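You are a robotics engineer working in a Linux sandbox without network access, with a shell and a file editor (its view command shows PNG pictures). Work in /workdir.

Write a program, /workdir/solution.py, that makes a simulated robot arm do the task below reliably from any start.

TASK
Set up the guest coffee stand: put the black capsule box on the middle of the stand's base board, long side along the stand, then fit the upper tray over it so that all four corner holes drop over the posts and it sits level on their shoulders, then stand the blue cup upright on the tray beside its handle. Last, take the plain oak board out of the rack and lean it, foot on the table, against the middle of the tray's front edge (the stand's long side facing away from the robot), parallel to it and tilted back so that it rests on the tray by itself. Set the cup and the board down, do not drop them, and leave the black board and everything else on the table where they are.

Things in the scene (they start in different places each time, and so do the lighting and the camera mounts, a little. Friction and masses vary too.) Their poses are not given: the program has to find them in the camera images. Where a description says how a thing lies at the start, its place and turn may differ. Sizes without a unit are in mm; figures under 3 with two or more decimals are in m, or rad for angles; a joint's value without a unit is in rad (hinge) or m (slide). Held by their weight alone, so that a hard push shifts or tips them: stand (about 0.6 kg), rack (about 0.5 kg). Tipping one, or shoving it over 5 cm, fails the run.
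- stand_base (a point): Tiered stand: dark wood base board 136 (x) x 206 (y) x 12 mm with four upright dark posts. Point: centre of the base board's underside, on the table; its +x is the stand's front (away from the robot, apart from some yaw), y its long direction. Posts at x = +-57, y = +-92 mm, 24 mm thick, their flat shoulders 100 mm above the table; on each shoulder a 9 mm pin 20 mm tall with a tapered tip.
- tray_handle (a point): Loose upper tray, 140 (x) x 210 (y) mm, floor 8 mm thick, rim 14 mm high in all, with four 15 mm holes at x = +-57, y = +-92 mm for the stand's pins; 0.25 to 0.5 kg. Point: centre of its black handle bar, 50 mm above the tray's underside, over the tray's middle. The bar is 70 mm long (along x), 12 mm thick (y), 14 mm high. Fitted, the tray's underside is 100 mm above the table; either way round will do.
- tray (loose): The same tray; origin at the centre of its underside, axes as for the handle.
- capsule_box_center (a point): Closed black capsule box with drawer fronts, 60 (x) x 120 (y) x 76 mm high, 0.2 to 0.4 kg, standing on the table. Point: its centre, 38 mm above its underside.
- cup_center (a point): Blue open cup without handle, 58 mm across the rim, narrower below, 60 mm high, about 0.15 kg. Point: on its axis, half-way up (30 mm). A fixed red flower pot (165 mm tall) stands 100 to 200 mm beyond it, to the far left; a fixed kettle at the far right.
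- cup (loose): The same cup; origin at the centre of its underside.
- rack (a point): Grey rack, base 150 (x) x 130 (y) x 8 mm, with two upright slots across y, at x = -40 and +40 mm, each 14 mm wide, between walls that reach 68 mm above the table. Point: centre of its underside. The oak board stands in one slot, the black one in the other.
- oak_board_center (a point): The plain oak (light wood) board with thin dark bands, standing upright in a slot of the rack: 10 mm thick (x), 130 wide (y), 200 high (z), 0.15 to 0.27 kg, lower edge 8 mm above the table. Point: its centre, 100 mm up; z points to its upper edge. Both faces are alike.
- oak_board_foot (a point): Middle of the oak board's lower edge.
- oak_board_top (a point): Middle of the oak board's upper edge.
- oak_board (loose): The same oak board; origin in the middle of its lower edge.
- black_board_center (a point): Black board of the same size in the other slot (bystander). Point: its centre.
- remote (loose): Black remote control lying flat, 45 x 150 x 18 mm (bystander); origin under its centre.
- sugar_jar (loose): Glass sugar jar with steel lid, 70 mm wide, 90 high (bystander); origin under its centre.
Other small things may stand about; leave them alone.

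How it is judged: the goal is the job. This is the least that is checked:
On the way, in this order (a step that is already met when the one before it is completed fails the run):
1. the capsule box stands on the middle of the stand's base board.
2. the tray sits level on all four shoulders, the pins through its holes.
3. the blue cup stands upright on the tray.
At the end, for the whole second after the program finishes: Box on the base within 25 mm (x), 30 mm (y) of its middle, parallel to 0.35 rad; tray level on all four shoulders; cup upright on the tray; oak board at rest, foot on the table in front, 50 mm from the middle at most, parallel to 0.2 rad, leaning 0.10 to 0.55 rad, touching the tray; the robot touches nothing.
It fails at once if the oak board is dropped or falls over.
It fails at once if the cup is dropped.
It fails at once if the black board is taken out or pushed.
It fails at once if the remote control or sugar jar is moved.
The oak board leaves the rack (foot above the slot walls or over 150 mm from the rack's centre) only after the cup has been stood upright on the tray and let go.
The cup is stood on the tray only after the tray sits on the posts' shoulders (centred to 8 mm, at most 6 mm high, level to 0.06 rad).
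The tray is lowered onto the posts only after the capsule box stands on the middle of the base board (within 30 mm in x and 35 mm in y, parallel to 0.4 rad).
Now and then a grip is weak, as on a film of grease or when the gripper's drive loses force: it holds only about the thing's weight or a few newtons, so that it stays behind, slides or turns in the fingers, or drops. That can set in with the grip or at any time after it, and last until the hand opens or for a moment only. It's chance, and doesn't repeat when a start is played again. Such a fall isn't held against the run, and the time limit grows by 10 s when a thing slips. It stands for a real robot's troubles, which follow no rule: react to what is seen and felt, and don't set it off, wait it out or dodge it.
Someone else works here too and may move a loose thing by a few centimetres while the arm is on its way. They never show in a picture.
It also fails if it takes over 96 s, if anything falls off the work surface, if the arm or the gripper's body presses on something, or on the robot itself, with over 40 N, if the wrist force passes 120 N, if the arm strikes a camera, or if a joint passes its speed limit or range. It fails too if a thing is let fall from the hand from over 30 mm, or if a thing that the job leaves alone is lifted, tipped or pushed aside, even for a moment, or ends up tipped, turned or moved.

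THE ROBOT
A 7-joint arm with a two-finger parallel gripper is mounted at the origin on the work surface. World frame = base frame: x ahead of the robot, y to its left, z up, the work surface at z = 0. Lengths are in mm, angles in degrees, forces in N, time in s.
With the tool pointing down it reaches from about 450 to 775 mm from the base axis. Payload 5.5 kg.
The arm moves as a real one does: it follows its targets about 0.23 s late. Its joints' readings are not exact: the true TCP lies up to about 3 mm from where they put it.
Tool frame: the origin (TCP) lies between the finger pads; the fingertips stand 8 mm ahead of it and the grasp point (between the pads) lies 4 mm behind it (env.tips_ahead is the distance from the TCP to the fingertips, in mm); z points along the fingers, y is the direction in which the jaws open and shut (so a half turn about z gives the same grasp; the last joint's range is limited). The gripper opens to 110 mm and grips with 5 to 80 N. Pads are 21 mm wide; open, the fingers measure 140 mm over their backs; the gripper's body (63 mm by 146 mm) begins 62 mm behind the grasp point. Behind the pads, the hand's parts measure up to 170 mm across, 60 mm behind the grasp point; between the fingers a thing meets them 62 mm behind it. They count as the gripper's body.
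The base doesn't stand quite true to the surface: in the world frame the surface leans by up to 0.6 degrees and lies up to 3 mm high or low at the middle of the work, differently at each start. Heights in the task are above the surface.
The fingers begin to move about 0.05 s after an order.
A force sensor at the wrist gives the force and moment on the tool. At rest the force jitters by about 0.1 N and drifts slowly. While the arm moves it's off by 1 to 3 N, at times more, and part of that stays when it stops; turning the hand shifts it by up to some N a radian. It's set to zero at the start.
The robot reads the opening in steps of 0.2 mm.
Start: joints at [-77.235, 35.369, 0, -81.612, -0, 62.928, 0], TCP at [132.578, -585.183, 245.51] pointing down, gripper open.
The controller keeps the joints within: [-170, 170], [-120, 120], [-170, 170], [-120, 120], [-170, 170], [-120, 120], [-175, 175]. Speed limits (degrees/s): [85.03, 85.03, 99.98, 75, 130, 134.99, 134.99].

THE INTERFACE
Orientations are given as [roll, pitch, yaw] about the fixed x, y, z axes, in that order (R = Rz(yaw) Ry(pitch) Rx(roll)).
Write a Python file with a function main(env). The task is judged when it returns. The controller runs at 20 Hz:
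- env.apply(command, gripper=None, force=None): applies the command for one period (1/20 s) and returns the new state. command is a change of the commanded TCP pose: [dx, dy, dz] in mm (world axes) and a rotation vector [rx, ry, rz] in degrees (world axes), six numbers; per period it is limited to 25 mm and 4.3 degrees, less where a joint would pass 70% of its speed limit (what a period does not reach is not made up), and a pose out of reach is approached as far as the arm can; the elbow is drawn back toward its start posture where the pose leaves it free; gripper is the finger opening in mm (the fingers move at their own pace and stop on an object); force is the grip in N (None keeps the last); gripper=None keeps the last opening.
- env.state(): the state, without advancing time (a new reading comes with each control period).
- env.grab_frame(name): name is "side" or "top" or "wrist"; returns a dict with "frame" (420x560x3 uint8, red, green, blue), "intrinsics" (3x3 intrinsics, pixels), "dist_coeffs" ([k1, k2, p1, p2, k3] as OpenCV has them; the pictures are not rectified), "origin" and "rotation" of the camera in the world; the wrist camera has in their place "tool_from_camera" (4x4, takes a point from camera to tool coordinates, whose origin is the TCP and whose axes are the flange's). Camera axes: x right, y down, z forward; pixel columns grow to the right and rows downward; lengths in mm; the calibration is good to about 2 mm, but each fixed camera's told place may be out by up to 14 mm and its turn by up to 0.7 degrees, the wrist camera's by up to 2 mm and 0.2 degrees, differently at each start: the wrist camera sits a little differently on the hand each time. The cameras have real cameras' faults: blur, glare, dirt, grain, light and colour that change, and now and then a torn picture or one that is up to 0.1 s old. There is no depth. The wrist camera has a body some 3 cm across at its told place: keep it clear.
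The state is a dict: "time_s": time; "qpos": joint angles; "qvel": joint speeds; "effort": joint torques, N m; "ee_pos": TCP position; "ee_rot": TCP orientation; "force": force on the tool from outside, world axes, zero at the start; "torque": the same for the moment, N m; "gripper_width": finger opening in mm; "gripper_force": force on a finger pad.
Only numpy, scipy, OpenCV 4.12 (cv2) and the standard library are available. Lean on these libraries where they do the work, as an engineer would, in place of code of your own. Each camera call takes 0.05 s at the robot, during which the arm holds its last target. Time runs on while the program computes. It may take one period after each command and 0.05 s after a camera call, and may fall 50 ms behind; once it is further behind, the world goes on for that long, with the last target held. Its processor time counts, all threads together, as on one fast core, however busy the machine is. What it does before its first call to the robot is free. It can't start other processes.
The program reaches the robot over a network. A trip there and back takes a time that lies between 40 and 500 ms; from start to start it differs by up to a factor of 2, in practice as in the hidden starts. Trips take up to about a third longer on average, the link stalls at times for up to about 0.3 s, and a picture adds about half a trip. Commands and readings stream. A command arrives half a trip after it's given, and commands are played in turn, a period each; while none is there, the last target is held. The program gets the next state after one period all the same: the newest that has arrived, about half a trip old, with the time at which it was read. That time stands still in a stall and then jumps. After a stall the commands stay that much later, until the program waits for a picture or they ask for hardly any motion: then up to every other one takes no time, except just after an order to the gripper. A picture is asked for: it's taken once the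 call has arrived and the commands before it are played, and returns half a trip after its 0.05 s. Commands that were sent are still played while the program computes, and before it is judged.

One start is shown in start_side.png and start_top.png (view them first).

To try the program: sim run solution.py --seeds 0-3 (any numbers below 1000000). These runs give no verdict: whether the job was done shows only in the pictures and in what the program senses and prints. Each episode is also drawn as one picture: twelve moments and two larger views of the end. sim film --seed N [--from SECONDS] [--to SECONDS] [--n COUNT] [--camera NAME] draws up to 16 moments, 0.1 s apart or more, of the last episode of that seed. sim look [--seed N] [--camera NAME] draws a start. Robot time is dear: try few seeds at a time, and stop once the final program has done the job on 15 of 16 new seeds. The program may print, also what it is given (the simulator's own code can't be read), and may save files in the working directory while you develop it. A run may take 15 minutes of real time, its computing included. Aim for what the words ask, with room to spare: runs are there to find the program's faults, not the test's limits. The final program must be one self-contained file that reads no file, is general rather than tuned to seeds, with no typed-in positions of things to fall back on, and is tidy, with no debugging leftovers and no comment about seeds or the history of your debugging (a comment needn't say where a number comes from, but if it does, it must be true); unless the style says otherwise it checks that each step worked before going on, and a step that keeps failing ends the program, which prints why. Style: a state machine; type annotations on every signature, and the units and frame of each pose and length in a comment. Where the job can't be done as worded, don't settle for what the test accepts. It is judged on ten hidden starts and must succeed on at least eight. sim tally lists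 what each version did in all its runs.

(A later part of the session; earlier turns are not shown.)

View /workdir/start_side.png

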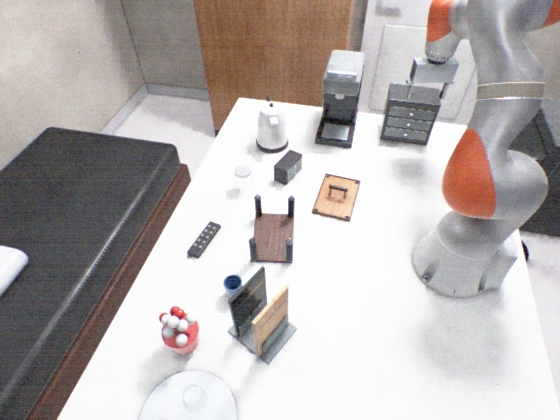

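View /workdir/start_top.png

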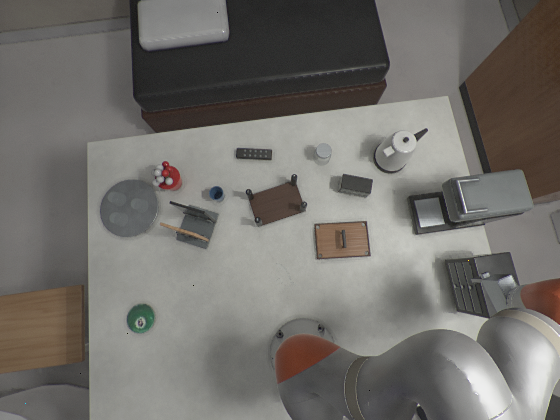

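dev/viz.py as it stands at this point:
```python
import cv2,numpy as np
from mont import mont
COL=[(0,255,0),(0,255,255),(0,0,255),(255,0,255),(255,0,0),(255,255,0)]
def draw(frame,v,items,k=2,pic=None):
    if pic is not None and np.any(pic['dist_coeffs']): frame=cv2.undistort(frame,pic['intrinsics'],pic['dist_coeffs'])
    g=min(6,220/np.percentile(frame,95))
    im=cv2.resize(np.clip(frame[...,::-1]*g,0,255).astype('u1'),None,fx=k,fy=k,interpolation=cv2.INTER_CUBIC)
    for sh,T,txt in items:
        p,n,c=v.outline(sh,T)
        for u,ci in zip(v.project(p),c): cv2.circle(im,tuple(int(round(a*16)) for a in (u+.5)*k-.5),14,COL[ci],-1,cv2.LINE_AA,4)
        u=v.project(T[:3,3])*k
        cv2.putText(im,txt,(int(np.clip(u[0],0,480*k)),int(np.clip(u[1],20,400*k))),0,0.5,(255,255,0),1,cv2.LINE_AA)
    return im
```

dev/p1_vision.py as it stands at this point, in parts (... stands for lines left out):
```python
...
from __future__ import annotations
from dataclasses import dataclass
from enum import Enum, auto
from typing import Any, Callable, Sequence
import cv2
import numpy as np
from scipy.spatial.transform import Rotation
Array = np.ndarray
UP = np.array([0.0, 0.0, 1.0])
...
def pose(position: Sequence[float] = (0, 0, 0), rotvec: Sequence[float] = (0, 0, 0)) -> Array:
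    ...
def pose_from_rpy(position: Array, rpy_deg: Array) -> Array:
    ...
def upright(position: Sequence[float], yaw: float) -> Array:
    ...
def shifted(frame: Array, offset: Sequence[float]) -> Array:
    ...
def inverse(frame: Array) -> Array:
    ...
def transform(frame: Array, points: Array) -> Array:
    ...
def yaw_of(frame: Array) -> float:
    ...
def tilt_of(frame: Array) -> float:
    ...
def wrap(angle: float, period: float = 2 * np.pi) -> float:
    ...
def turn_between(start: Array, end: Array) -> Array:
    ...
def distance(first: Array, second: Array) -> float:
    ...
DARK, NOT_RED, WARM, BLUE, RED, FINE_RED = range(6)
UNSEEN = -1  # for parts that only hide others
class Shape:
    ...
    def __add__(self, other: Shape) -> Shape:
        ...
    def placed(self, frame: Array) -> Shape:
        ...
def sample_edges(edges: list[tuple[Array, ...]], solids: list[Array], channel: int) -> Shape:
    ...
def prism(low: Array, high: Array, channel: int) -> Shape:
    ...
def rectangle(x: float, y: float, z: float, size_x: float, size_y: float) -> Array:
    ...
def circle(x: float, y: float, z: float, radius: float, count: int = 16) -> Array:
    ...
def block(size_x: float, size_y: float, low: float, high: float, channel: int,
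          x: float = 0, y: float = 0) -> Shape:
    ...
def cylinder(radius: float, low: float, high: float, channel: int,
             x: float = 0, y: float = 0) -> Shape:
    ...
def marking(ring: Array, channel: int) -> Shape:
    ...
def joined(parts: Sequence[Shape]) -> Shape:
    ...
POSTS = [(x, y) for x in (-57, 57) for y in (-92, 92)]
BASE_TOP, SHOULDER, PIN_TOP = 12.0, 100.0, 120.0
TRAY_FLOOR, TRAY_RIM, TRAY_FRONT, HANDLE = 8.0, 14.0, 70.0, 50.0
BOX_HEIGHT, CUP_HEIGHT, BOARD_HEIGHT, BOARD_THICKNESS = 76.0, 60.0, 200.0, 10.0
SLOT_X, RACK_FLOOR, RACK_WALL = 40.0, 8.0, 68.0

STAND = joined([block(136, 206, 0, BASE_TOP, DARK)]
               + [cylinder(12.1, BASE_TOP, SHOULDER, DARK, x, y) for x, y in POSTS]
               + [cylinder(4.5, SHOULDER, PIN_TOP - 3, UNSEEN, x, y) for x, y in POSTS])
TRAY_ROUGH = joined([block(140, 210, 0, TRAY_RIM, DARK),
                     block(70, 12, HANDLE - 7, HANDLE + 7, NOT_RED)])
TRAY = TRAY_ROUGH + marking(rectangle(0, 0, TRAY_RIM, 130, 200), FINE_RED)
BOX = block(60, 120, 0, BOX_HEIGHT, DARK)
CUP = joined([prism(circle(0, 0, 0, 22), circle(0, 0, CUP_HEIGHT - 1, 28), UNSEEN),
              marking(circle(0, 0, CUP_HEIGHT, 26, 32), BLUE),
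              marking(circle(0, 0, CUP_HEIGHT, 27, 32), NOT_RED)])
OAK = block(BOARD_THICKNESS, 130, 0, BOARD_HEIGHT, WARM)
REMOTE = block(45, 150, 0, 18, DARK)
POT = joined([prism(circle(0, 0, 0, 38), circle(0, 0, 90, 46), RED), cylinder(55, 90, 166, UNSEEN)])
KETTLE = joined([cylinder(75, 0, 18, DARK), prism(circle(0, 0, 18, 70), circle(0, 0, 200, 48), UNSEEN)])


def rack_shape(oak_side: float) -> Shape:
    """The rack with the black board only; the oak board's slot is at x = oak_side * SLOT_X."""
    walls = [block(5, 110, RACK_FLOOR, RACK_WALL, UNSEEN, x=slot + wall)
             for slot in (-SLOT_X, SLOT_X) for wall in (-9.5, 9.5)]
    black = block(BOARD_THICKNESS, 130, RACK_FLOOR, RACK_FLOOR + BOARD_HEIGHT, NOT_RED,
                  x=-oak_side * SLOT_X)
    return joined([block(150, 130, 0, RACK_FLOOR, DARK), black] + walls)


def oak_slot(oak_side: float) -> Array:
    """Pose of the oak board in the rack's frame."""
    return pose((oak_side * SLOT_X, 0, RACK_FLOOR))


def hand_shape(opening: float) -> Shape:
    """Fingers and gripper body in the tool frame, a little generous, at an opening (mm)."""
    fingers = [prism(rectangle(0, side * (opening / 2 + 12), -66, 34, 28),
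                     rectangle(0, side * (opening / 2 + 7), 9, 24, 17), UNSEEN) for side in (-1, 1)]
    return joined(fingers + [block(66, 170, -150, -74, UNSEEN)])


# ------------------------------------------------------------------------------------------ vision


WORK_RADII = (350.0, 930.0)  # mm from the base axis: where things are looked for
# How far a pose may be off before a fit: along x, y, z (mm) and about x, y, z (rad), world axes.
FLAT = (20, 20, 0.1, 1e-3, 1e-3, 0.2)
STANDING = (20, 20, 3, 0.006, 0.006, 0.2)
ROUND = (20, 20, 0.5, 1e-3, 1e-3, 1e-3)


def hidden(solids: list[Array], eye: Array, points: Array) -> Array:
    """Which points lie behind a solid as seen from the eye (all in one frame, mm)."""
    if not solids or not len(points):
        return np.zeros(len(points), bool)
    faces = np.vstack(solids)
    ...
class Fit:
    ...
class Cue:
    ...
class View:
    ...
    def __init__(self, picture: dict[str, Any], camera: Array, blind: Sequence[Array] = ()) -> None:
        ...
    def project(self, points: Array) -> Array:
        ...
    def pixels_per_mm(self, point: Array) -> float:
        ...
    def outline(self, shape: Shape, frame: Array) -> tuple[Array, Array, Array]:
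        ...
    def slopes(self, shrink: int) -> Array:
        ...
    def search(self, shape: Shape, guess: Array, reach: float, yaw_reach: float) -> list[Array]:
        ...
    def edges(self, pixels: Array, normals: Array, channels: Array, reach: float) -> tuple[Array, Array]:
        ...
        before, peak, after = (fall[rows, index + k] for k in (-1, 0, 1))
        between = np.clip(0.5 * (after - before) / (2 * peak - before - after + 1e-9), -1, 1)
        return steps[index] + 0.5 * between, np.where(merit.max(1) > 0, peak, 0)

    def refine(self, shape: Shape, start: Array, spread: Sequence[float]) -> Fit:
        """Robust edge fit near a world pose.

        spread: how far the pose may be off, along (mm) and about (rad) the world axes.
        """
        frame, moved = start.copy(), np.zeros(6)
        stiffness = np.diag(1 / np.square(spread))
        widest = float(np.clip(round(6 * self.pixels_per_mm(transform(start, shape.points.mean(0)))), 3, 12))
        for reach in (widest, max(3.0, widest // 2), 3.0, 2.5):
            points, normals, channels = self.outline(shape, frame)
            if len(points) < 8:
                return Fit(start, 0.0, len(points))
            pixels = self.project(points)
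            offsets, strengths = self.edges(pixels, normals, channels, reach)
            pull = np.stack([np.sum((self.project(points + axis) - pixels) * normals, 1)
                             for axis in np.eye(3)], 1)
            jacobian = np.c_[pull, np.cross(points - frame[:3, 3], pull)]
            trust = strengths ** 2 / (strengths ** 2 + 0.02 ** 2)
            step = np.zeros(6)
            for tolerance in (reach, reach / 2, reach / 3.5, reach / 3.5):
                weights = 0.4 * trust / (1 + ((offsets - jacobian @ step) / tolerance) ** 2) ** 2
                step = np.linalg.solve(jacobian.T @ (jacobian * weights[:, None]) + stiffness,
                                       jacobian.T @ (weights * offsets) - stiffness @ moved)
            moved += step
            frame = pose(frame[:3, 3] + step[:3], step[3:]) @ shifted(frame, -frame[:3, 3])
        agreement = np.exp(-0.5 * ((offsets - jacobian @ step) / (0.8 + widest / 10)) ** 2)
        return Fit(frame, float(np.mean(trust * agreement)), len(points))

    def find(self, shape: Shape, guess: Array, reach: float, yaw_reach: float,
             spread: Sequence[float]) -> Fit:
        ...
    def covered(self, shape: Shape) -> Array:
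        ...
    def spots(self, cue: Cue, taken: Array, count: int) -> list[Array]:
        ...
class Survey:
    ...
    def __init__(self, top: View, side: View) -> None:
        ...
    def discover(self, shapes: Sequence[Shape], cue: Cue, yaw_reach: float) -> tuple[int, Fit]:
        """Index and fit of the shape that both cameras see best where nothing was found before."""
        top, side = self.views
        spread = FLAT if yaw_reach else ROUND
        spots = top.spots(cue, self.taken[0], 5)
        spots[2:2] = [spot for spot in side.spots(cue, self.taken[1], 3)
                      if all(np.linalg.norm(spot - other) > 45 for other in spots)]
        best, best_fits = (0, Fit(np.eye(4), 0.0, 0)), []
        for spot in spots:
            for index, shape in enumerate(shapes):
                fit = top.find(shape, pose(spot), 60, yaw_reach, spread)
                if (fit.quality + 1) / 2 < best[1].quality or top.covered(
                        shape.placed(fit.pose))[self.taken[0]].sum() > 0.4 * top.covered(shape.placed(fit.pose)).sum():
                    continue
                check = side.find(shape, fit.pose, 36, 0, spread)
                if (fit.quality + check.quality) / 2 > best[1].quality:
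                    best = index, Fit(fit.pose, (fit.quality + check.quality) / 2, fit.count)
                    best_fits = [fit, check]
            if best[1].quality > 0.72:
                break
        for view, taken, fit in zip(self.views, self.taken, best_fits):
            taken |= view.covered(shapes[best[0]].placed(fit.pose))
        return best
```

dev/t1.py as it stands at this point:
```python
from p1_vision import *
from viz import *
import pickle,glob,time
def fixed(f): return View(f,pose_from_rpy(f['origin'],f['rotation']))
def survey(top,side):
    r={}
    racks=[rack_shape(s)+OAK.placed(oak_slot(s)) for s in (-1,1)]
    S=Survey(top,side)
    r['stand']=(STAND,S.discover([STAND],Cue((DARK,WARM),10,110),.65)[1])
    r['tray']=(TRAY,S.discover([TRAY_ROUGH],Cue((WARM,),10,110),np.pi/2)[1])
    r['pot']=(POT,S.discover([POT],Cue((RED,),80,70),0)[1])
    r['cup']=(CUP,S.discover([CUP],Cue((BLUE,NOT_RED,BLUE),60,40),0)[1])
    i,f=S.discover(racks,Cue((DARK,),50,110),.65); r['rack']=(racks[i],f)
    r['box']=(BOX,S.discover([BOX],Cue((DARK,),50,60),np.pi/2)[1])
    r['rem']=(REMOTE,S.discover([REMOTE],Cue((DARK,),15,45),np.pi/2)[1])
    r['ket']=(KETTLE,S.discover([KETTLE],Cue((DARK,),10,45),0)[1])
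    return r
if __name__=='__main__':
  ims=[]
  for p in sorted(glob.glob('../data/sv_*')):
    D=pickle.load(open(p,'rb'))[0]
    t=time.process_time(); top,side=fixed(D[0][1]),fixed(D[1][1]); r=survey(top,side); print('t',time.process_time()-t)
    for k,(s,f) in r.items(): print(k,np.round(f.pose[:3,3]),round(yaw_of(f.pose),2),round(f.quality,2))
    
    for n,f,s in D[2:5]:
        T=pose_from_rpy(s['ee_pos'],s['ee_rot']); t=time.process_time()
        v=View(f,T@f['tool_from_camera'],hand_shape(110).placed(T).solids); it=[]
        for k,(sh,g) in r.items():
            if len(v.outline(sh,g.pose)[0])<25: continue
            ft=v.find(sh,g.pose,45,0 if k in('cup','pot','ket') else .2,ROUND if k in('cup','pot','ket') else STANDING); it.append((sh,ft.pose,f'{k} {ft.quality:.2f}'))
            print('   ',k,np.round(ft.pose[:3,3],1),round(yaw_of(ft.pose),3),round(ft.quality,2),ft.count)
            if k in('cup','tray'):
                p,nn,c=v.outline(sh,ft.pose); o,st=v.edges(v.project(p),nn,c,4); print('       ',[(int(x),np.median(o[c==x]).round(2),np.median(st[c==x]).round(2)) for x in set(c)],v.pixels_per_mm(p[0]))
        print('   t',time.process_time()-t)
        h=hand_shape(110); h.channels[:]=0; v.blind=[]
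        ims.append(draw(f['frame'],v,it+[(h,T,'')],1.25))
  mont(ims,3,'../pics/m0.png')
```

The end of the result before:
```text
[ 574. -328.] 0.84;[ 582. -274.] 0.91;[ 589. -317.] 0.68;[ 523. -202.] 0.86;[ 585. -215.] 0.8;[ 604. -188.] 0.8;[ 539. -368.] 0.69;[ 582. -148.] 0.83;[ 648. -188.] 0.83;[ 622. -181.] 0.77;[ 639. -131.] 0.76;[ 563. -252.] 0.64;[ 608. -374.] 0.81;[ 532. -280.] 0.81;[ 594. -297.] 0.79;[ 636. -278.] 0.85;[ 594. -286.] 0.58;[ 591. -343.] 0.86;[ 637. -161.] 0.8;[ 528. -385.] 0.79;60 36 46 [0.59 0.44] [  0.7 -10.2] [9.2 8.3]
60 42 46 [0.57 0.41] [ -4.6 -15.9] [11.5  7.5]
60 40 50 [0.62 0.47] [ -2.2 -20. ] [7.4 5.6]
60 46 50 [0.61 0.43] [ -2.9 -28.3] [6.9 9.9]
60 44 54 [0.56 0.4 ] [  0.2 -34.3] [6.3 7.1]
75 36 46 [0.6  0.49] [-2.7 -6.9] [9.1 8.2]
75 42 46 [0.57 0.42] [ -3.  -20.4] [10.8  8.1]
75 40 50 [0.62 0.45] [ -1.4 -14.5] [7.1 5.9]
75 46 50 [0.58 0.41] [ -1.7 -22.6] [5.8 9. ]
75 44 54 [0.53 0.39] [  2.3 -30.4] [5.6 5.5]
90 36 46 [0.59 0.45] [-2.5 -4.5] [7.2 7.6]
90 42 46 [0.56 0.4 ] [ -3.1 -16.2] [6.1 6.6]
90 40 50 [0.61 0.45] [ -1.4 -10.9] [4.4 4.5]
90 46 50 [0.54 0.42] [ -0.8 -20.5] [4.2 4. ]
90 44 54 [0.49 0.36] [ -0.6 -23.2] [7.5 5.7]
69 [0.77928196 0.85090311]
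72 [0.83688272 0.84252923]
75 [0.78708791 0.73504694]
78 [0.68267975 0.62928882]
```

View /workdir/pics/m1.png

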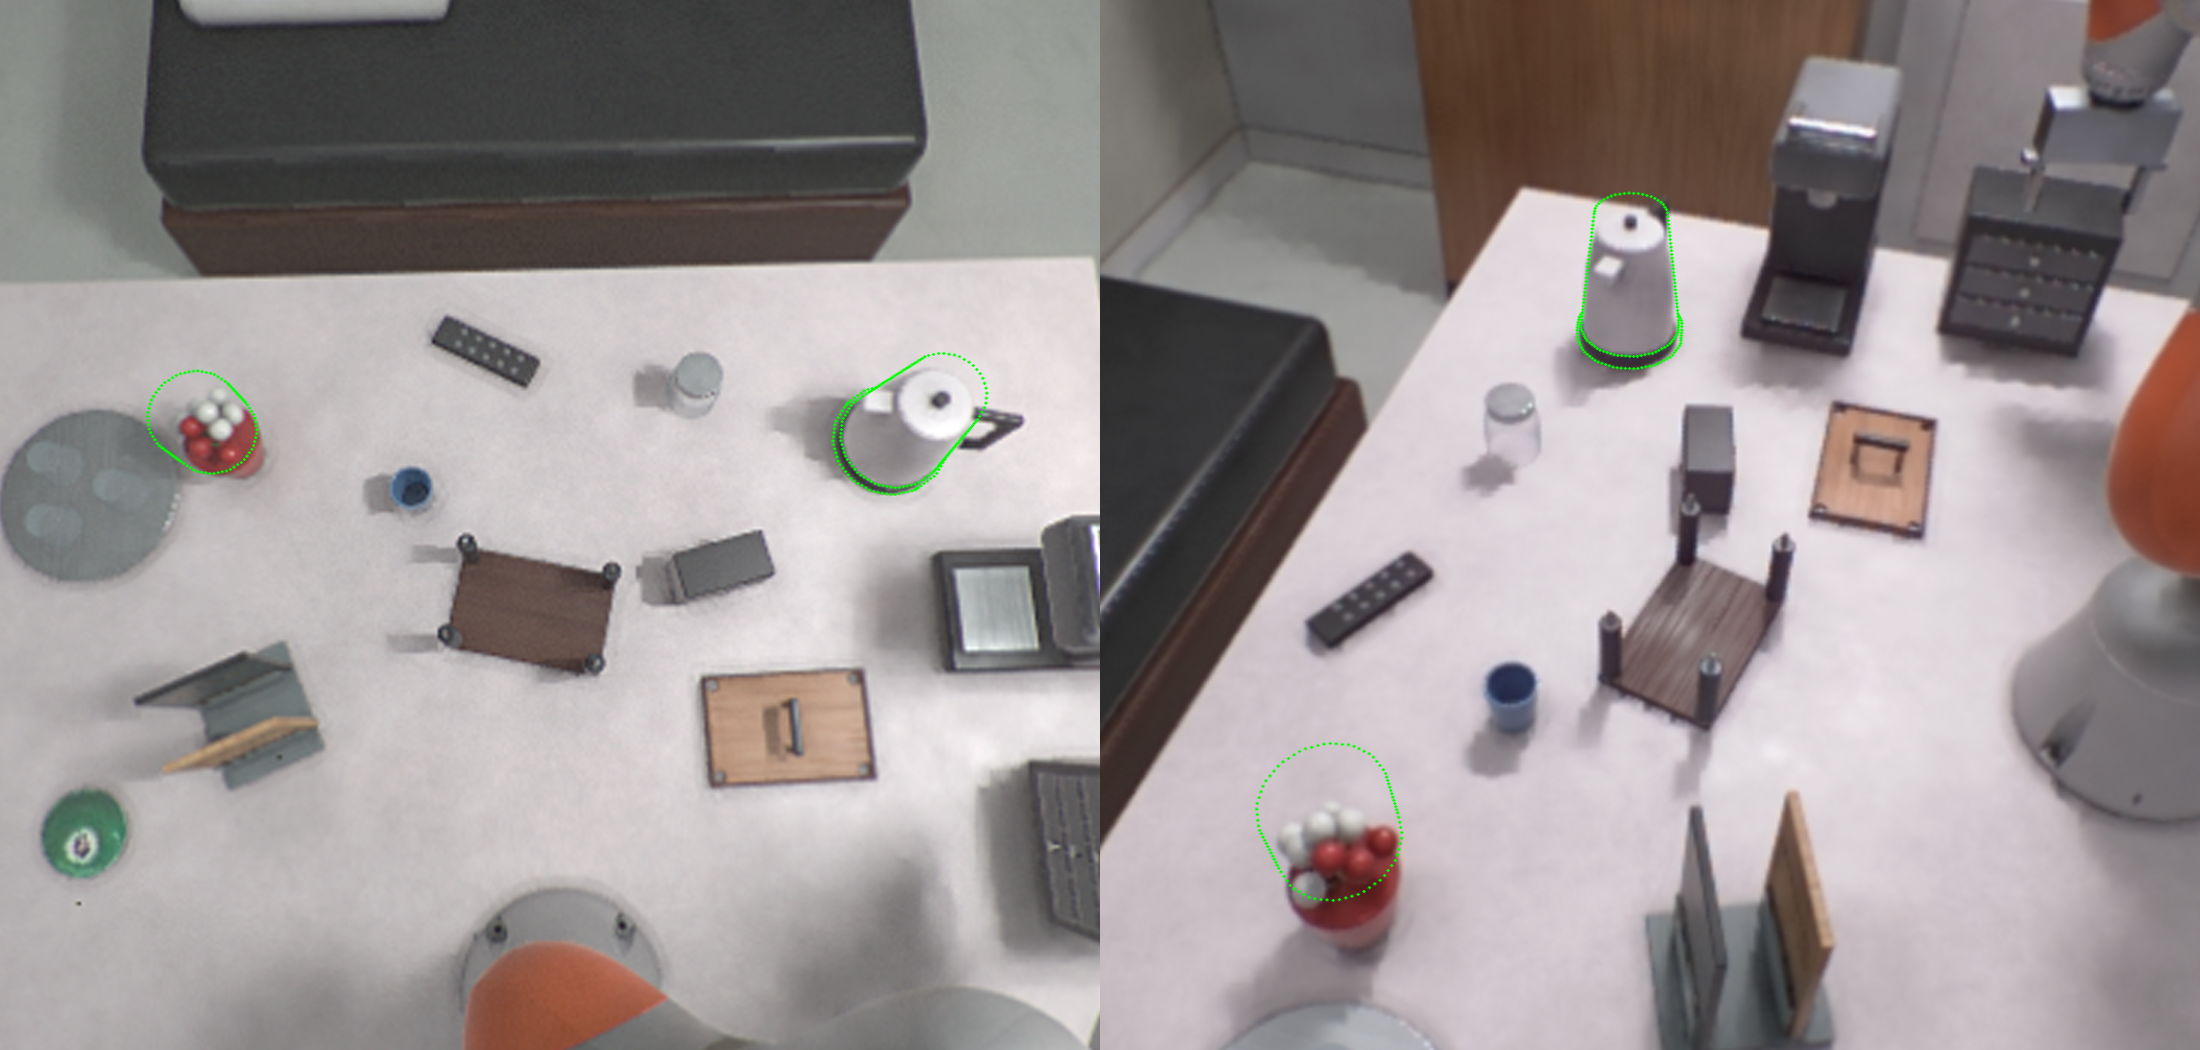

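```bash
cd /workdir/dev; python3 - <<'E'
s=open('p1_vision.py').read()
a=s.index("POT = "); b=s.index("\n\ndef rack_shape")
s=s[:a]+'''POT = prism(circle(0, 0, 0, 37), circle(0, 0, 85, 49), RED)
KETTLE = joined([cylinder(71, 0, 18, DARK), prism(circle(0, 0, 18, 67), circle(0, 0, 180, 46), UNSEEN)])
POT_SPACE = cylinder(58, 0, 166, UNSEEN)     # with its flowers
KETTLE_SPACE = cylinder(78, 0, 200, UNSEEN)  # with its spout
'''+s[b:]
s=s.replace("about x, y, z (rad), world axes.","about x, y, z (rad) of the thing.")
s=s.replace("about (rad) the world axes.","about (rad) the thing's own axes.")
s=s.replace("        stiffness = np.diag(1 / np.square(spread))\n","        axes = np.kron(np.eye(2), start[:3, :3])\n        stiffness = axes @ np.diag(1 / np.square(spread)) @ axes.T\n")
s=s.replace("ROUND = (20, 20, 0.5, 1e-3, 1e-3, 1e-3)\n","ROUND = (20, 20, 1, 1e-3, 1e-3, 1e-3)\nHELD = (8, 8, 6, 0.015, 0.015, 0.03)\nLEANING = (10, 10, 2, 0.01, 0.08, 0.08)\n")
s=s.replace('''                if (fit.quality + 1) / 2 < best[1].quality or top.covered(
                        shape.placed(fit.pose))[self.taken[0]].sum() > 0.4 * top.covered(shape.placed(fit.pose)).sum():
                    continue
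''','''                overlap = self.taken[0][top.covered(shape.placed(fit.pose))]
                if (fit.quality + 1) / 2 < best[1].quality or overlap.sum() >= 0.4 * overlap.size:
                    continue
''')
s=s.replace("BOX = block(60, 120, 0, BOX_HEIGHT, DARK)","BOX = block(60, 120, 0, BOX_HEIGHT, NOT_RED)")
a=s.index("def hand_shape"); b=s.index("# -------",a)
s=s[:a]+'''def fingers_shape(opening: float) -> Shape:
    """The fingers in the tool frame, a little generous, at an opening (mm)."""
    return joined([prism(rectangle(0, side * (opening / 2 + 11), -66, 32, 26),
                         rectangle(0, side * (opening / 2 + 7), 9, 24, 17), UNSEEN) for side in (-1, 1)])


# In the tool frame: what the wrist camera sees of the gripper's body, and the room taken up by
# that body, the camera, the flange and the wrist.
BODY_IN_VIEW = block(66, 170, -150, -74, UNSEEN)
HAND_SPACE = joined([block(64, 170, -150, -64, UNSEEN), block(60, 40, -150, -110, UNSEEN, -62, -16),
                     cylinder(52, -205, -150, UNSEEN), cylinder(80, -260, -205, UNSEEN)])


def gap(solids: list[Array], points: Array) -> float:
    """Lower bound (mm) on the distance from points to solids; negative if they overlap."""
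    faces = np.vstack(solids)
    starts = np.cumsum([0] + [len(solid) for solid in solids[:-1]])
    return float(np.maximum.reduceat(faces[:, :3] @ points.T + faces[:, 3:], starts).min())


def clearance(moving: Shape, frame: Array, obstacles: Sequence[Shape]) -> float:
    """Room (mm, at most 60) between a shape at a world pose and shapes given in the world frame."""
    placed, room = moving.placed(frame), 60.0
    low, high = placed.points.min(0) - room, placed.points.max(0) + room
    for obstacle in obstacles:
        if np.all(obstacle.points.max(0) > low) and np.all(obstacle.points.min(0) < high):
            room = min(room, gap(obstacle.solids, placed.points[::3]), gap(placed.solids, obstacle.points[::3]))
    return room


'''+s[b:]
open('p1_vision.py','w').write(s)
E
cat > p2_job.py <<'E'

# --------------------------------------------------------------------------------------------- arm

PERIOD = 0.05                                                  # s
SHOULDER_HEIGHT, UPPER_ARM, FOREARM, WRIST = 360.0, 420.0, 400.0, 275.5  # mm, from joint to joint
JOINT_RANGES = np.radians([165, 117, 165, 119, 165, 117, 168])  # a little inside the limits
JOINT_SPEEDS = 0.58 * np.radians([85, 85, 100, 75, 130, 135, 135])  # rad/s, below where commands are cut
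TURN_SPEED = np.radians(78)                                    # rad/s


class StepFailed(Exception):
    """A step did not work out; the state machine may try again."""


class GripLost(StepFailed):
    """The thing is no longer between the fingers."""


def tool_down(yaw: float, pitch: float = 0) -> Array:
    """Tool orientation with the fingers down, turned by yaw and tipped about the jaws' axis (rad)."""
    return pose(rotvec=(0, 0, yaw)) @ pose(rotvec=(0, pitch, 0)) @ pose(rotvec=(np.pi, 0, 0))


def joint_angles(tool: Array) -> Array:
    """Joint angles (rad) for a world pose of the tool with the elbow up; NaN if out of reach."""
    x, y, z = tool[:3, 3] - WRIST * tool[:3, 2] - SHOULDER_HEIGHT * UP
    span = np.linalg.norm([x, y, z])
    if span > 0.985 * (UPPER_ARM + FOREARM):
        return np.full(7, np.nan)
    base = np.arctan2(y, x)
    elbow = np.arccos((span ** 2 - UPPER_ARM ** 2 - FOREARM ** 2) / (2 * UPPER_ARM * FOREARM))
    shoulder = np.arctan2(np.hypot(x, y), z) - np.arcsin(FOREARM * np.sin(elbow) / span)
    hand = (pose(rotvec=(0, 0, base)) @ pose(rotvec=(0, shoulder + elbow, 0))).T @ tool
    return np.array([base, shoulder, 0, -elbow, np.arctan2(hand[1, 2], hand[0, 2]), tilt_of(hand),
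                     np.arctan2(hand[2, 1], -hand[2, 0])])


def reachable(tool: Array) -> bool:
    return bool(np.all(np.abs(joint_angles(tool)) < JOINT_RANGES))


def between(start: Array, end: Array, shares: Array) -> Array:
    """World poses of the tool along a straight line, turning the way that the last joint allows."""
    angles = Rotation.from_matrix([start[:3, :3], end[:3, :3]]).as_euler("xyz")
    angles[:, 0] %= 2 * np.pi
    for row, frame in zip(angles, (start, end)):
        bearing = np.arctan2(frame[1, 3], frame[0, 3])
        row[2] = bearing + (row[2] - bearing) % (2 * np.pi)
    poses = np.tile(np.eye(4), (len(shares), 1, 1))
    poses[:, :3, :3] = Rotation.from_euler("xyz", angles[0] + np.outer(shares, angles[1] - angles[0])).as_matrix()
    poses[:, :3, 3] = start[:3, 3] + np.outer(shares, end[:3, 3] - start[:3, 3])
    return poses


class Arm:
    """Smooth straight moves, guarded moves, the gripper and the cameras."""

    def __init__(self, env: Any) -> None:
        self.env = env
        self.state = env.state()
        self.target = self.tool                # world pose last commanded
        self.opening = 110.0                   # mm, last commanded
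        self.held_width: float | None = None   # mm, while a thing is held

    @property
    def tool(self) -> Array:
        """Measured world pose of the tool."""
        return pose_from_rpy(self.state["ee_pos"], self.state["ee_rot"])

    @property
    def force(self) -> Array:
        """Force on the tool (N, world axes)."""
        return np.array(self.state["force"])

    def step(self, target: Array, opening: float | None = None, grip: float | None = None) -> None:
        """One control period toward a world pose, with an opening (mm) and grip (N) if given."""
        command = np.r_[target[:3, 3] - self.target[:3, 3], np.degrees(turn_between(self.target, target))]
        self.state = self.env.apply(command, gripper=opening, force=grip)
        self.target = target
        if self.held_width is not None and self.state["gripper_width"] < self.held_width - 5:
            self.held_width = None
            raise GripLost("it slipped out of the fingers")

    def path(self, end: Array, speed: float) -> Array:
        """World poses, one per period, to a world pose at up to a speed (mm/s)."""
        shares = np.linspace(0, 1, 9)
        knots = between(self.target, end, shares)
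        joints = np.abs(np.diff([joint_angles(knot) for knot in knots], axis=0))
        times = np.max(np.nan_to_num(joints) / JOINT_SPEEDS, axis=1)
        times = np.maximum(times, max(distance(knots[0], knots[1]) / speed, 1e-4,
                                      np.linalg.norm(turn_between(knots[0], knots[1])) / TURN_SPEED))
        clock = np.r_[0, np.cumsum(times)]
        progress = np.interp(np.arange(0, clock[-1] + PERIOD, PERIOD), clock, shares)
        ramp = int(np.clip(clock[-1] / PERIOD, 2, 6))
        return between(self.target, end, np.cumsum(np.convolve(np.diff(progress), np.ones(ramp) / ramp)))

    def move(self, end: Array, speed: float = 420) -> None:
        for target in self.path(end, speed):
            self.step(target)

    def move_until_contact(self, end: Array, speed: float, rest: Array, limit: float) -> Array | None:
        """Move until the force against the motion is limit (N) above rest (N, world axes).

        Returns the tool's world pose at contact, to which it backs off, or None without contact.
        """
        ahead = (end - self.target)[:3, 3] / max(distance(end, self.target), 1e-6)
        targets = list(self.path(end, speed))
        for index, target in enumerate(targets + [end] * 16):
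            self.step(target)
            if (rest - self.force) @ ahead > limit:
                contact = self.tool
                self.move(contact)
                return contact
            if index >= len(targets) and distance(self.tool, end) < speed / 30:
                break
        return None

    def settle(self, tolerance: float = 0.6) -> None:
        """Wait until the tool is within tolerance (mm) of its target; make up for lost commands."""
        goal, still = self.target, 0
        for _ in range(50):
            if distance(self.tool, goal) + 150 * np.linalg.norm(turn_between(self.tool, goal)) < tolerance:
                return
            before, time = self.tool, self.state["time_s"]
            self.step(goal)
            if self.state["time_s"] > time:
                creep = distance(before, self.tool) + 150 * np.linalg.norm(turn_between(before, self.tool))
                still = still + 1 if creep < 0.06 else 0
            if still >= 8:
                if distance(self.tool, goal) < 1.5 and np.linalg.norm(turn_between(self.tool, goal)) < 0.01:
                    return
                self.target, still = self.tool, 0
                self.move(goal, 150)
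        raise StepFailed("the arm does not reach its target")

    def set_opening(self, opening: float) -> None:
        """Order an opening (mm) without waiting for it."""
        self.held_width, self.opening = None, opening
        self.step(self.target, opening)

    def release(self, opening: float) -> None:
        """Open the fingers to an opening (mm) and wait for them."""
        self.set_opening(opening)
        for _ in range(40):
            if self.state["gripper_width"] > opening - 2.5:
                return
            self.step(self.target)
        raise StepFailed("the fingers do not open")

    def close(self, grip: float) -> float:
        """Close with a force (N); returns the width (mm) at which the fingers stop."""
        self.step(self.target, 0.0, grip)
        widths = {}
        for _ in range(50):
            self.step(self.target)
            widths[self.state["time_s"]] = self.state["gripper_width"]
            recent = list(widths.values())[-3:]
            if len(recent) == 3 and np.ptp(recent) < 0.5 and recent[-1] < self.opening - 2:
                break
        return float(self.state["gripper_width"])

    def fixed_view(self, name: str) -> View:
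        picture = self.env.grab_frame(name)
        return View(picture, pose_from_rpy(picture["origin"], picture["rotation"]))

    def wrist_view(self) -> View:
        """Picture from the wrist camera, taken at rest; self.tool is then the pose it was taken at."""
        self.settle(1.2)
        picture = self.env.grab_frame("wrist")
        self.step(self.target)
        hand = (fingers_shape(self.state["gripper_width"]) + BODY_IN_VIEW).placed(self.tool)
        return View(picture, self.tool @ picture["tool_from_camera"], hand.solids)


# --------------------------------------------------------------------------------------------- job

GOOD_FIT = 0.42       # least quality of a fit that is acted on
CRUISE_FLOOR = 115.0  # mm above the table: clears the sugar jar and other small things
START_HEIGHT = 380.0  # mm above the table: TCP height that clears the appliances at the start
CUP_OFFSET = 56.0     # mm along the tray's y from the handle to the cup's axis
MAX_FAILURES = 4      # for each thing
QUARTER = np.pi / 2


@dataclass
class Thing:
    """A thing to be moved and how it is gripped; heights are in mm in its own frame."""
    name: str
    shape: Shape
    top: float                 # upper side of the part that is gripped
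    grasp_height: float        # of the TCP
    width: float               # mm between the pads when gripped
    opening: float             # mm, to get around it
    grip: float                # N
    yaws: Sequence[float]      # rad, of the tool in its frame, the preferred ones first
    pose: Array                # world pose, as last seen
    is_round: bool = False


class State(Enum):
    SURVEY = auto()
    LOCATE = auto()
    GRASP = auto()
    CARRY = auto()
    PLACE = auto()
    VERIFY = auto()
    RECOVER = auto()
    DONE = auto()
    FAILED = auto()


def levelled(frame: Array) -> Array:
    """The pose without tilt and, as all things here allow, half turned to face away from the robot."""
    return upright(frame[:3, 3], wrap(yaw_of(frame), np.pi))


class Job:
    """Takes box, tray, cup and board in turn through LOCATE, GRASP, CARRY, PLACE and VERIFY."""

    def __init__(self, env: Any) -> None:
        self.arm = Arm(env)
        unknown = np.full((4, 4), np.nan)
        across = (3 * QUARTER, QUARTER)
        around = sorted(np.arange(24) * np.pi / 12, key=lambda yaw: abs(yaw - 2.7 * QUARTER))
        self.box = Thing("box", BOX, BOX_HEIGHT, 56, 60, 80, 45, across, unknown)
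        self.tray = Thing("tray", TRAY, HANDLE + 7, 43, 12, 44, 70, (np.pi,), unknown)
        self.cup = Thing("cup", CUP, CUP_HEIGHT, 38, 57, 76, 30, around, unknown, is_round=True)
        self.oak = Thing("oak board", OAK, BOARD_HEIGHT, 181, 10, 36, 60, across, unknown)
        self.todo = [self.box, self.tray, self.cup, self.oak]
        # World poses of the things that are not carried.
        self.stand = self.rack = unknown
        self.remote: Array | None = None
        self.fixtures: list[Shape] = []  # room taken up by pot and kettle, world frame
        self.oak_side = 1.0
        self.hold = np.eye(4)            # pose of the held thing in the tool frame
        self.bias_known = False
        self.failures = 0

    @property
    def thing(self) -> Thing:
        return self.todo[0]

    def report(self, message: str) -> None:
        print(f"{self.arm.state['time_s']:5.1f} s  {message}")

    def run(self) -> None:
        handlers: dict[State, Callable[[], State]] = {
            State.SURVEY: self.survey, State.LOCATE: self.locate, State.GRASP: self.grasp,
            State.CARRY: self.carry, State.PLACE: self.place, State.VERIFY: self.verify,
            State.RECOVER: self.recover}
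        state = State.SURVEY
        while state in handlers:
            try:
                state = handlers[state]()
            except StepFailed as failure:
                self.failures += 1
                self.report(f"{self.thing.name}: {state.name} failed: {failure}")
                if self.failures > MAX_FAILURES:
                    state = State.FAILED
                elif state is not State.SURVEY:
                    state = State.RECOVER
        self.report("the stand is set up" if state is State.DONE else
                    f"giving up: the {self.thing.name} step failed {self.failures} times")

    # Planning

    def obstacles(self) -> list[Shape]:
        """Everything known but the current thing, in the world frame."""
        others = [thing for thing in (self.box, self.tray, self.cup, self.oak) if thing is not self.thing]
        return ([STAND.placed(self.stand), rack_shape(self.oak_side).placed(self.rack)] + self.fixtures
                + [thing.shape.placed(thing.pose) for thing in others])

    def plan_grasp(self) -> Array:
        """World pose of the tool for the plainest grasp of the current thing that has room."""
        thing, obstacles = self.thing, self.obstacles()
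        hand = HAND_SPACE + fingers_shape(thing.opening)
        options = [(yaw, 0.0, 0.0) for yaw in thing.yaws]  # yaw (rad), pitch (rad), shift along y (mm)
        if thing is self.box:
            options = [(yaw, 0.0, shift) for yaw in thing.yaws for shift in (0, 15, -15)]
        if thing is not self.oak:
            options += [(yaw, pitch, 0.0) for pitch in (0.22, -0.22) for yaw in thing.yaws]
        best, most_room = None, -8.0  # the shapes are generous by about this much
        for rank, (yaw, pitch, shift) in enumerate(options):
            tool = thing.pose @ shifted(tool_down(yaw, pitch), (0, shift, thing.grasp_height))
            if not reachable(tool):
                continue
            room = min(clearance(hand, shifted(tool, rise * UP), obstacles) for rise in (0, 45))
            room -= 4 * (pitch != 0) + 2 * rank / len(options)
            if room > most_room:
                best, most_room = tool, room
            if room > 18:
                break
        if best is None:
            raise StepFailed("there is no room for the hand")
        return best

    def travel(self, goal: Array) -> None:
        """Take the tool to a world pose: up, across as low as is safe, and down."""
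        start, obstacles = self.arm.target, self.obstacles()
        moving = HAND_SPACE + fingers_shape(self.arm.opening)
        if self.arm.held_width is not None:
            moving += self.thing.shape.placed(self.hold)
        count = 2 + int(distance(start, goal) / 35 + np.linalg.norm(turn_between(start, goal)) / 0.35)
        lowest = min(frame[2, 3] - moving.placed(frame).points[:, 2].min() for frame in (start, goal))
        for height in np.arange(CRUISE_FLOOR + lowest, 500, 20):
            leave, arrive = (shifted(frame, max(0, height - frame[2, 3]) * UP) for frame in (start, goal))
            if all(clearance(moving, frame, obstacles) > 18
                   for frame in between(leave, arrive, np.linspace(0, 1, count))):
                break
        else:
            raise StepFailed("there is no free way")
        for waypoint in (leave, arrive, goal):
            if distance(waypoint, self.arm.target) > 0.1 or waypoint is arrive:
                self.arm.move(waypoint, 420 if self.arm.held_width is None else 330)

    def lean_angle(self) -> float:
        """Lean (rad) of the board: steeper if its foot would come near the remote control."""
        remote = [] if self.remote is None else [REMOTE.placed(self.remote)]
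        angles = (0.25, 0.22, 0.19)
        return next((angle for angle in angles if clearance(OAK, self.leaning(angle), remote) > 10), angles[-1])

    def leaning(self, angle: float) -> Array:
        """World pose of the board leaning by an angle (rad) on the rim of the tray."""
        foot = self.tray.pose @ pose((TRAY_FRONT + (SHOULDER + TRAY_RIM) * np.tan(angle), 0, -SHOULDER))
        return foot @ pose(rotvec=(0, -angle, 0)) @ pose((BOARD_THICKNESS / 2, 0, 0))

    def goal(self) -> Array:
        """World pose in which the current thing is to end up."""
        if self.thing is self.box:
            return shifted(self.stand, BASE_TOP * UP)
        if self.thing is self.tray:
            return shifted(self.stand, SHOULDER * UP)
        if self.thing is self.oak:
            return self.leaning(self.lean_angle())
        # The cup is turned so that the jaws open along the handle.
        jaws = yaw_of(inverse(self.hold))
        turn = (3 * QUARTER if np.sin(jaws) < 0.2 else QUARTER) - jaws
        return self.tray.pose @ upright((0, CUP_OFFSET, TRAY_FLOOR), turn)

    # Seeing

    def observe(self, shape: Shape, guess: Array, reach: float, yaw_reach: float, spread: Sequence[float],
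                name: str, blockers: Sequence[Shape] = ()) -> tuple[Array, View]:
        """World pose of a shape near a guess (mm, rad), from up to three wrist pictures."""
        for _ in range(3):
            view = self.arm.wrist_view()
            view.blind += [solid for blocker in blockers for solid in blocker.solids]
            fit = view.find(shape, guess, reach, yaw_reach, spread)
            if fit.quality > GOOD_FIT:
                return fit.pose, view
        raise StepFailed(f"the {name} is not seen where expected (fit {fit.quality:.2f})")

    def observe_thing(self, reach: float) -> None:
        """Update the current thing's pose, looking within reach (mm) of where it was."""
        thing = self.thing
        if thing is self.oak and tilt_of(thing.pose) > 0.1:
            thing.pose = self.observe(OAK, thing.pose, 25, 0.1, LEANING, thing.name, self.obstacles())[0]
            return
        yaw_reach, spread = (0, ROUND) if thing.is_round else (0.39, STANDING)
        if thing is self.oak:
            both = rack_shape(self.oak_side) + OAK.placed(oak_slot(self.oak_side))
            rack, view = self.observe(both, self.rack, reach, 0.13, spread, "rack")
            self.rack = levelled(rack)
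            view.blind += rack_shape(self.oak_side).placed(self.rack).solids
            fit = view.find(OAK, self.rack @ oak_slot(self.oak_side), 8, 0, (5, 10, 1, 1e-3, 0.01, 0.02))
            if fit.quality < GOOD_FIT:
                raise StepFailed("the oak board is not seen in its slot")
            thing.pose = fit.pose
        else:
            thing.pose = levelled(self.observe(thing.shape, thing.pose, reach, yaw_reach, spread, thing.name)[0])

    def update_stand(self, seen: Array) -> None:
        """Take the stand's world pose from the wrist camera; the first time, that tells how far
        the fixed camera is out, and the things that only it has seen are moved along."""
        if not self.bias_known:
            self.bias_known = True
            bias = pose((seen - self.stand)[:3, 3])
            self.rack, self.fixtures = bias @ self.rack, [shape.placed(bias) for shape in self.fixtures]
            self.remote = None if self.remote is None else bias @ self.remote
            for thing in self.todo[1:]:
                thing.pose = bias @ thing.pose
        self.stand = levelled(seen)

    # States

    def survey(self) -> State:
        """Find everything roughly with the fixed cameras, then leave the parking place."""
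        survey = Survey(self.arm.fixed_view("top"), self.arm.fixed_view("side"))
        racks = [rack_shape(side) + OAK.placed(oak_slot(side)) for side in (-1, 1)]
        wanted = {"stand": ([STAND], Cue((DARK, WARM), 10, 110), 0.65),
                  "tray": ([TRAY_ROUGH], Cue((WARM,), 10, 110), QUARTER),
                  "pot": ([POT], Cue((RED,), 80, 70), 0),
                  "cup": ([CUP], Cue((BLUE, BLUE, NOT_RED), 60, 40), 0),
                  "rack": (racks, Cue((DARK,), 50, 110), 0.65),
                  "box": ([BOX], Cue((DARK,), 50, 60), QUARTER),
                  "remote": ([REMOTE], Cue((DARK,), 15, 45), QUARTER),
                  "kettle": ([KETTLE], Cue((DARK,), 10, 45), 0)}
        found = {}
        for name, description in wanted.items():
            index, fit = survey.discover(*description)
            if fit.quality > (0.35 if name == "pot" else 0.45):
                found[name] = levelled(fit.pose)
            elif name not in ("pot", "remote", "kettle"):
                raise StepFailed(f"the {name} is not found by the fixed cameras")
            if name == "rack":
                self.oak_side = (-1.0, 1.0)[index]
        self.stand, self.rack, self.remote = found["stand"], found["rack"], found.get("remote")
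        self.box.pose, self.tray.pose, self.cup.pose = found["box"], found["tray"], found["cup"]
        self.oak.pose = self.rack @ oak_slot(self.oak_side)
        self.fixtures = [shape.placed(found[name]) for name, shape in
                         (("pot", POT_SPACE), ("kettle", KETTLE_SPACE)) if name in found]
        self.arm.move(shifted(self.arm.target, (START_HEIGHT - self.arm.target[2, 3]) * UP))
        self.arm.move(shifted(tool_down(np.pi), (*self.tray.pose[:2, 3], START_HEIGHT)))
        self.failures = 0
        return State.LOCATE

    def locate(self) -> State:
        """Look at the thing from above."""
        self.arm.set_opening(self.thing.opening)
        self.travel(shifted(self.plan_grasp(), (110 if self.thing is self.oak else 150) * UP))
        self.observe_thing(80)
        return State.GRASP

    def grasp(self) -> State:
        """Look again from just above the thing, as it may have been moved, and grip it."""
        arm, thing = self.arm, self.thing
        standoff = pose((0, 0, thing.top - thing.grasp_height + 28))
        tool = self.plan_grasp()
        for _ in range(3):
            above = thing.pose @ standoff @ inverse(thing.pose) @ tool
            if np.linalg.norm(turn_between(arm.target, above)) > 0.35:
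                self.travel(shifted(above, max(0, arm.target[2, 3] - above[2, 3]) * UP))
            elif np.linalg.norm((above - arm.target)[:2, 3]) > 15:
                arm.move(shifted(above, (arm.target[2, 3] - above[2, 3]) * UP))
            arm.move(above)
            before = thing.pose
            self.observe_thing(55)
            if distance(before, thing.pose) < 10 and abs(yaw_of(before) - yaw_of(thing.pose)) < 0.1:
                break
            self.report(f"{thing.name}: {distance(before, thing.pose):.0f} mm from where it was")
            arm.move(shifted(above, 60 * UP))
            tool = self.plan_grasp()
        else:
            raise StepFailed("it does not stay in one place")
        self.hold = inverse(tool) @ before
        tool, rest = thing.pose @ inverse(self.hold), arm.force
        arm.move(thing.pose @ standoff @ inverse(self.hold), 100)
        if arm.move_until_contact(tool, 70, rest, 8) is not None:
            raise StepFailed("the fingers met something on the way down")
        arm.settle(1.5)
        width = arm.close(thing.grip)
        if abs(width - thing.width) > 4.5:
            raise StepFailed(f"the fingers closed to {width:.1f} mm instead of {thing.width:.0f} mm")
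        arm.held_width = width
        return State.CARRY

    def carry(self) -> State:
        """Bring the thing above its place, and see how it is held and where that place is now."""
        arm, thing = self.arm, self.thing
        arm.move(shifted(arm.target, (70 if thing is self.oak else 20) * UP), 150)
        if thing is self.oak:
            offset = (15, 0, 60)
        else:
            offset = {"box": (0, 0, 130), "tray": (-36, 0, 48), "cup": (0, 0, 65)}[thing.name]
        tool = shifted(self.goal() @ inverse(self.hold), self.stand[:3, :3] @ offset)
        while not reachable(tool) and tool[2, 3] < 300:
            tool = shifted(tool, 15 * UP)
        self.travel(tool)
        arm.settle(1.2)
        held, view = self.observe_held()
        self.hold = inverse(arm.tool) @ held
        view.blind += thing.shape.placed(held).solids
        if thing is self.box:
            fit = view.find(STAND, self.stand, 60, 0.13, STANDING)
            if fit.quality < GOOD_FIT:
                raise StepFailed("the stand is not seen")
            self.update_stand(fit.pose)
        elif thing is self.tray:
            fit = view.find(STAND, self.stand, 12, 0, (3, 3, 0.5, 1e-3, 1e-3, 0.02))
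            print("DBG strip", (inverse(self.stand) @ fit.pose)[:3, 3].round(1), round(yaw_of(fit.pose) - yaw_of(self.stand), 4), fit.quality, fit.count)
        else:
            if thing is self.oak:
                view.blind += CUP.placed(self.cup.pose).solids
            fit = view.find(TRAY, self.tray.pose, 40, 0.13, (20, 20, 1, 1e-3, 1e-3, 0.1))
            if fit.quality > GOOD_FIT:
                self.tray.pose = levelled(fit.pose)
        return State.PLACE

    def observe_held(self) -> tuple[Array, View]:
        """World pose of the thing in the hand, where it may have slid toward the fingertips."""
        for _ in range(2):
            view = self.arm.wrist_view()
            best = Fit(self.arm.tool @ self.hold, 0.0, 0)
            for slide in (0, 7, 14, 21):
                fit = view.refine(self.thing.shape, self.arm.tool @ shifted(self.hold, slide * UP), HELD)
                if fit.quality > best.quality + 0.05:
                    best = fit
                if best.quality > 0.6:
                    break
            if best.quality > GOOD_FIT:
                return best.pose, view
        self.report(f"{self.thing.name}: felt between the fingers, but not seen clearly")
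        return self.arm.tool @ self.hold, view

    def place(self) -> State:
        """Lower the thing until it is felt to stand, and let it go."""
        arm, thing = self.arm, self.thing
        goal, rest = self.goal(), arm.force
        if thing is self.oak:  # it comes down in its own plane, a little clear of the tray
            goal = goal @ pose(rotvec=(0, 0.035, 0))
        tool, axis = goal @ inverse(self.hold), goal[:3, 2]
        arm.move(shifted(tool, axis * (arm.target[2, 3] - tool[2, 3]) / axis[2]), 150)
        slow_from = PIN_TOP - SHOULDER + 6 if thing is self.tray else 9
        contact = arm.move_until_contact(shifted(tool, slow_from * axis), 130, rest, 10)
        if contact is None:
            contact = arm.move_until_contact(shifted(tool, -12 * axis), 16, rest, 4)
        if contact is None:
            raise StepFailed("nothing is felt under it")
        early = float((contact - tool)[:3, 3] @ axis)
        self.report(f"{thing.name}: touched down {early:+.1f} mm from the expected height")
        if thing is self.tray and early > 8:
            raise StepFailed("it stands on the pins")
        thing.pose = shifted(goal, 0 * axis)
        if thing is self.oak:
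            arm.move(goal @ pose(rotvec=(0, -0.027, 0)) @ inverse(goal) @ arm.target, 20)
            arm.settle(1.0)
            thing.pose = self.goal()
        arm.release(26 if thing is self.oak else thing.opening)
        arm.move(shifted(arm.target, 45 * axis), 200)
        return State.VERIFY

    def verify(self) -> State:
        """Look at the thing in its place."""
        arm, thing, goal = self.arm, self.thing, self.thing.pose
        if thing is self.box:
            arm.move(shifted(arm.target, 70 * UP))
            arm.set_opening(110)
            arm.move(self.stand @ shifted(tool_down(np.pi), (-25, 0, 240)))
            stand, view = self.observe(STAND, self.stand, 30, 0, STANDING, "stand", [BOX.placed(goal)])
            self.update_stand(stand)
        else:
            arm.move(shifted(arm.target, 60 * UP))
        spread = {"box": STANDING, "tray": (10, 10, 10, 0.03, 0.03, 0.1), "cup": ROUND, "oak board": LEANING}[thing.name]
        seen, view = self.observe(thing.shape, goal, 25, 0, spread, thing.name)
        error = inverse(self.goal()) @ seen
        self.report(f"{thing.name}: off {error[:3, 3].round(1)} tilt {tilt_of(error):.3f} yaw {yaw_of(error):.3f}")
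        thing.pose = seen if thing is self.oak else levelled(seen)
        self.todo.pop(0)
        self.failures = 0
        return State.LOCATE if self.todo else State.DONE

    def recover(self) -> State:
        self.failures = 99
        return State.FAILED


def main(env: Any) -> None:
    cv2.setNumThreads(1)
    Job(env).run()
E
cat > p3_dev.py <<'E'

# ---- development recorder
import pickle as _pk, time as _tm, traceback as _tb
_main=main; _L=[]; _P=[]; _F=[]
class _Env:
    def __init__(s,e): s.e=e
    def state(s): return s.e.state()
    def apply(s,c,gripper=None,force=None):
        r=s.e.apply(c,gripper=gripper,force=force); _L.append((np.array(c),gripper,r)); return r
    def grab_frame(s,n):
        f=s.e.grab_frame(n); _P.append((n,f,s.e.state())); return f
_depth=[0]
def _wrap(fn):
    def g(self,shape,*a):
        _depth[0]+=1; r=fn(self,shape,*a); _depth[0]-=1
        if _depth[0]==0 and _P[-1][0]=='wrist':
            nm=next((k for k,v in globals().items() if v is shape),'RACK')
            _F.append((len(_P)-1,nm,shape,self.camera,list(self.blind),a,r.pose,r.quality,r.count,fn.__name__))
        return r
    return g
View.find=_wrap(View.find); View.refine=_wrap(View.refine)
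def main(env):
    t=_tm.process_time()
    try: _main(_Env(env))
    except Exception: print(_tb.format_exc())
    print('cpu',round(_tm.process_time()-t,1),' '.join(f'{f[1]}:{f[7]:.2f}' for f in _F))
    o=_P[0][1]['origin']; name='/workdir/data/run_%d.pkl'%(abs(o[0]*1000)%1000000); print(name)
    _pk.dump((_P,_L,[(f[0],f[1],vars(f[2]))+f[3:] for f in _F]),open(name,'wb'))
E
cat > build.sh <<'E'
cd /workdir/dev; cat p1_vision.py p2_job.py > ../solution.py; cat ../solution.py p3_dev.py > rec.py
E
cat > show.py <<'E'
import sys,pickle; sys.path.insert(0,'..')
from solution import *
from viz import *
def load(n): return pickle.load(open(f'../data/run_{n}.pkl','rb'))
if __name__=='__main__':
  P,L,F=load(sys.argv[1]); ims=[]
  sel=[int(x) for x in sys.argv[2:]]
  for i,(n,f,s) in enumerate(P):
    fs=[x for x in F if x[0]==i]
    if not fs or (sel and i not in sel): continue
    k=1.6 if sel else 0.9
    g=min(6,220/np.percentile(f['frame'],95))
    im=cv2.resize(np.clip(f['frame'][...,::-1]*g,0,255).astype('u1'),None,fx=k,fy=k,interpolation=cv2.INTER_CUBIC)
    for j,x in enumerate(fs):
        v=View(f,x[3],x[4]); p,nn,c=v.outline(Shape(**x[2]),x[6])
        for u,ci in zip(v.project(p),c): cv2.circle(im,tuple(int(round(a*16)) for a in (u+.5)*k-.5),18,COL[ci],-1,cv2.LINE_AA,4)
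        cv2.putText(im,f"#{i} t{s['time_s']:.1f} {x[1]} q{x[7]:.2f} n{x[8]}",(3,15+16*j),0,0.5,(0,128,255),2,cv2.LINE_AA)
        print(i,round(s['time_s'],1),x[1],x[6][:3,3].round(1),Rotation.from_matrix(x[6][:3,:3]).as_euler('xyz').round(3),round(x[7],2),'moved',(x[6]-x[5][0])[:3,3].round(1))
    ims.append(im)
  mont(ims,2 if sel else 4,'../pics/m0.png')
E
sh build.sh; cd ..; python3 - <<'E'
from solution import *
import pickle,glob
D=pickle.load(open(sorted(glob.glob('data/sv_*'))[0],'rb'))[0]
for n,f,s in D[1:5]: print(np.degrees(joint_angles(pose_from_rpy(s['ee_pos'],s['ee_rot']))).round(1),s['qpos'].round(1))
D=pickle.load(open(sorted(glob.glob('data/fx_*'))[3],'rb'))[0]
Ps=[f['intrinsics']@inverse(pose_from_rpy(f['origin'],f['rotation']))[:3] for n,f,s in D]
X=cv2.triangulatePoints(Ps[0],Ps[1],np.array([[450.],[209]]),np.array([[330.],[74]]));print(X[:3,0]/X[3])
E
```

```text
[-77.2  35.4   0.  -81.6   0.   62.9  -0. ] [-77.2  35.4   0.  -81.6   0.   62.9   0. ]
[-22.8  40.5   0.  -52.9   0.   86.6 -22.7] [-28.9  41.   13.  -52.9  -8.5  86.9 -18.5]
[ -0.   38.5   0.  -56.3   0.   85.2  -0. ] [ -4.2  38.7   8.4 -56.3  -5.2  85.4   2.8]
[ 24.3  41.9   0.  -50.5  -0.   87.6  24.3] [ 21.6  42.    5.9 -50.5  -4.   87.6  26.2]
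[ 505.7372076  -469.60919428  354.57002056]
```

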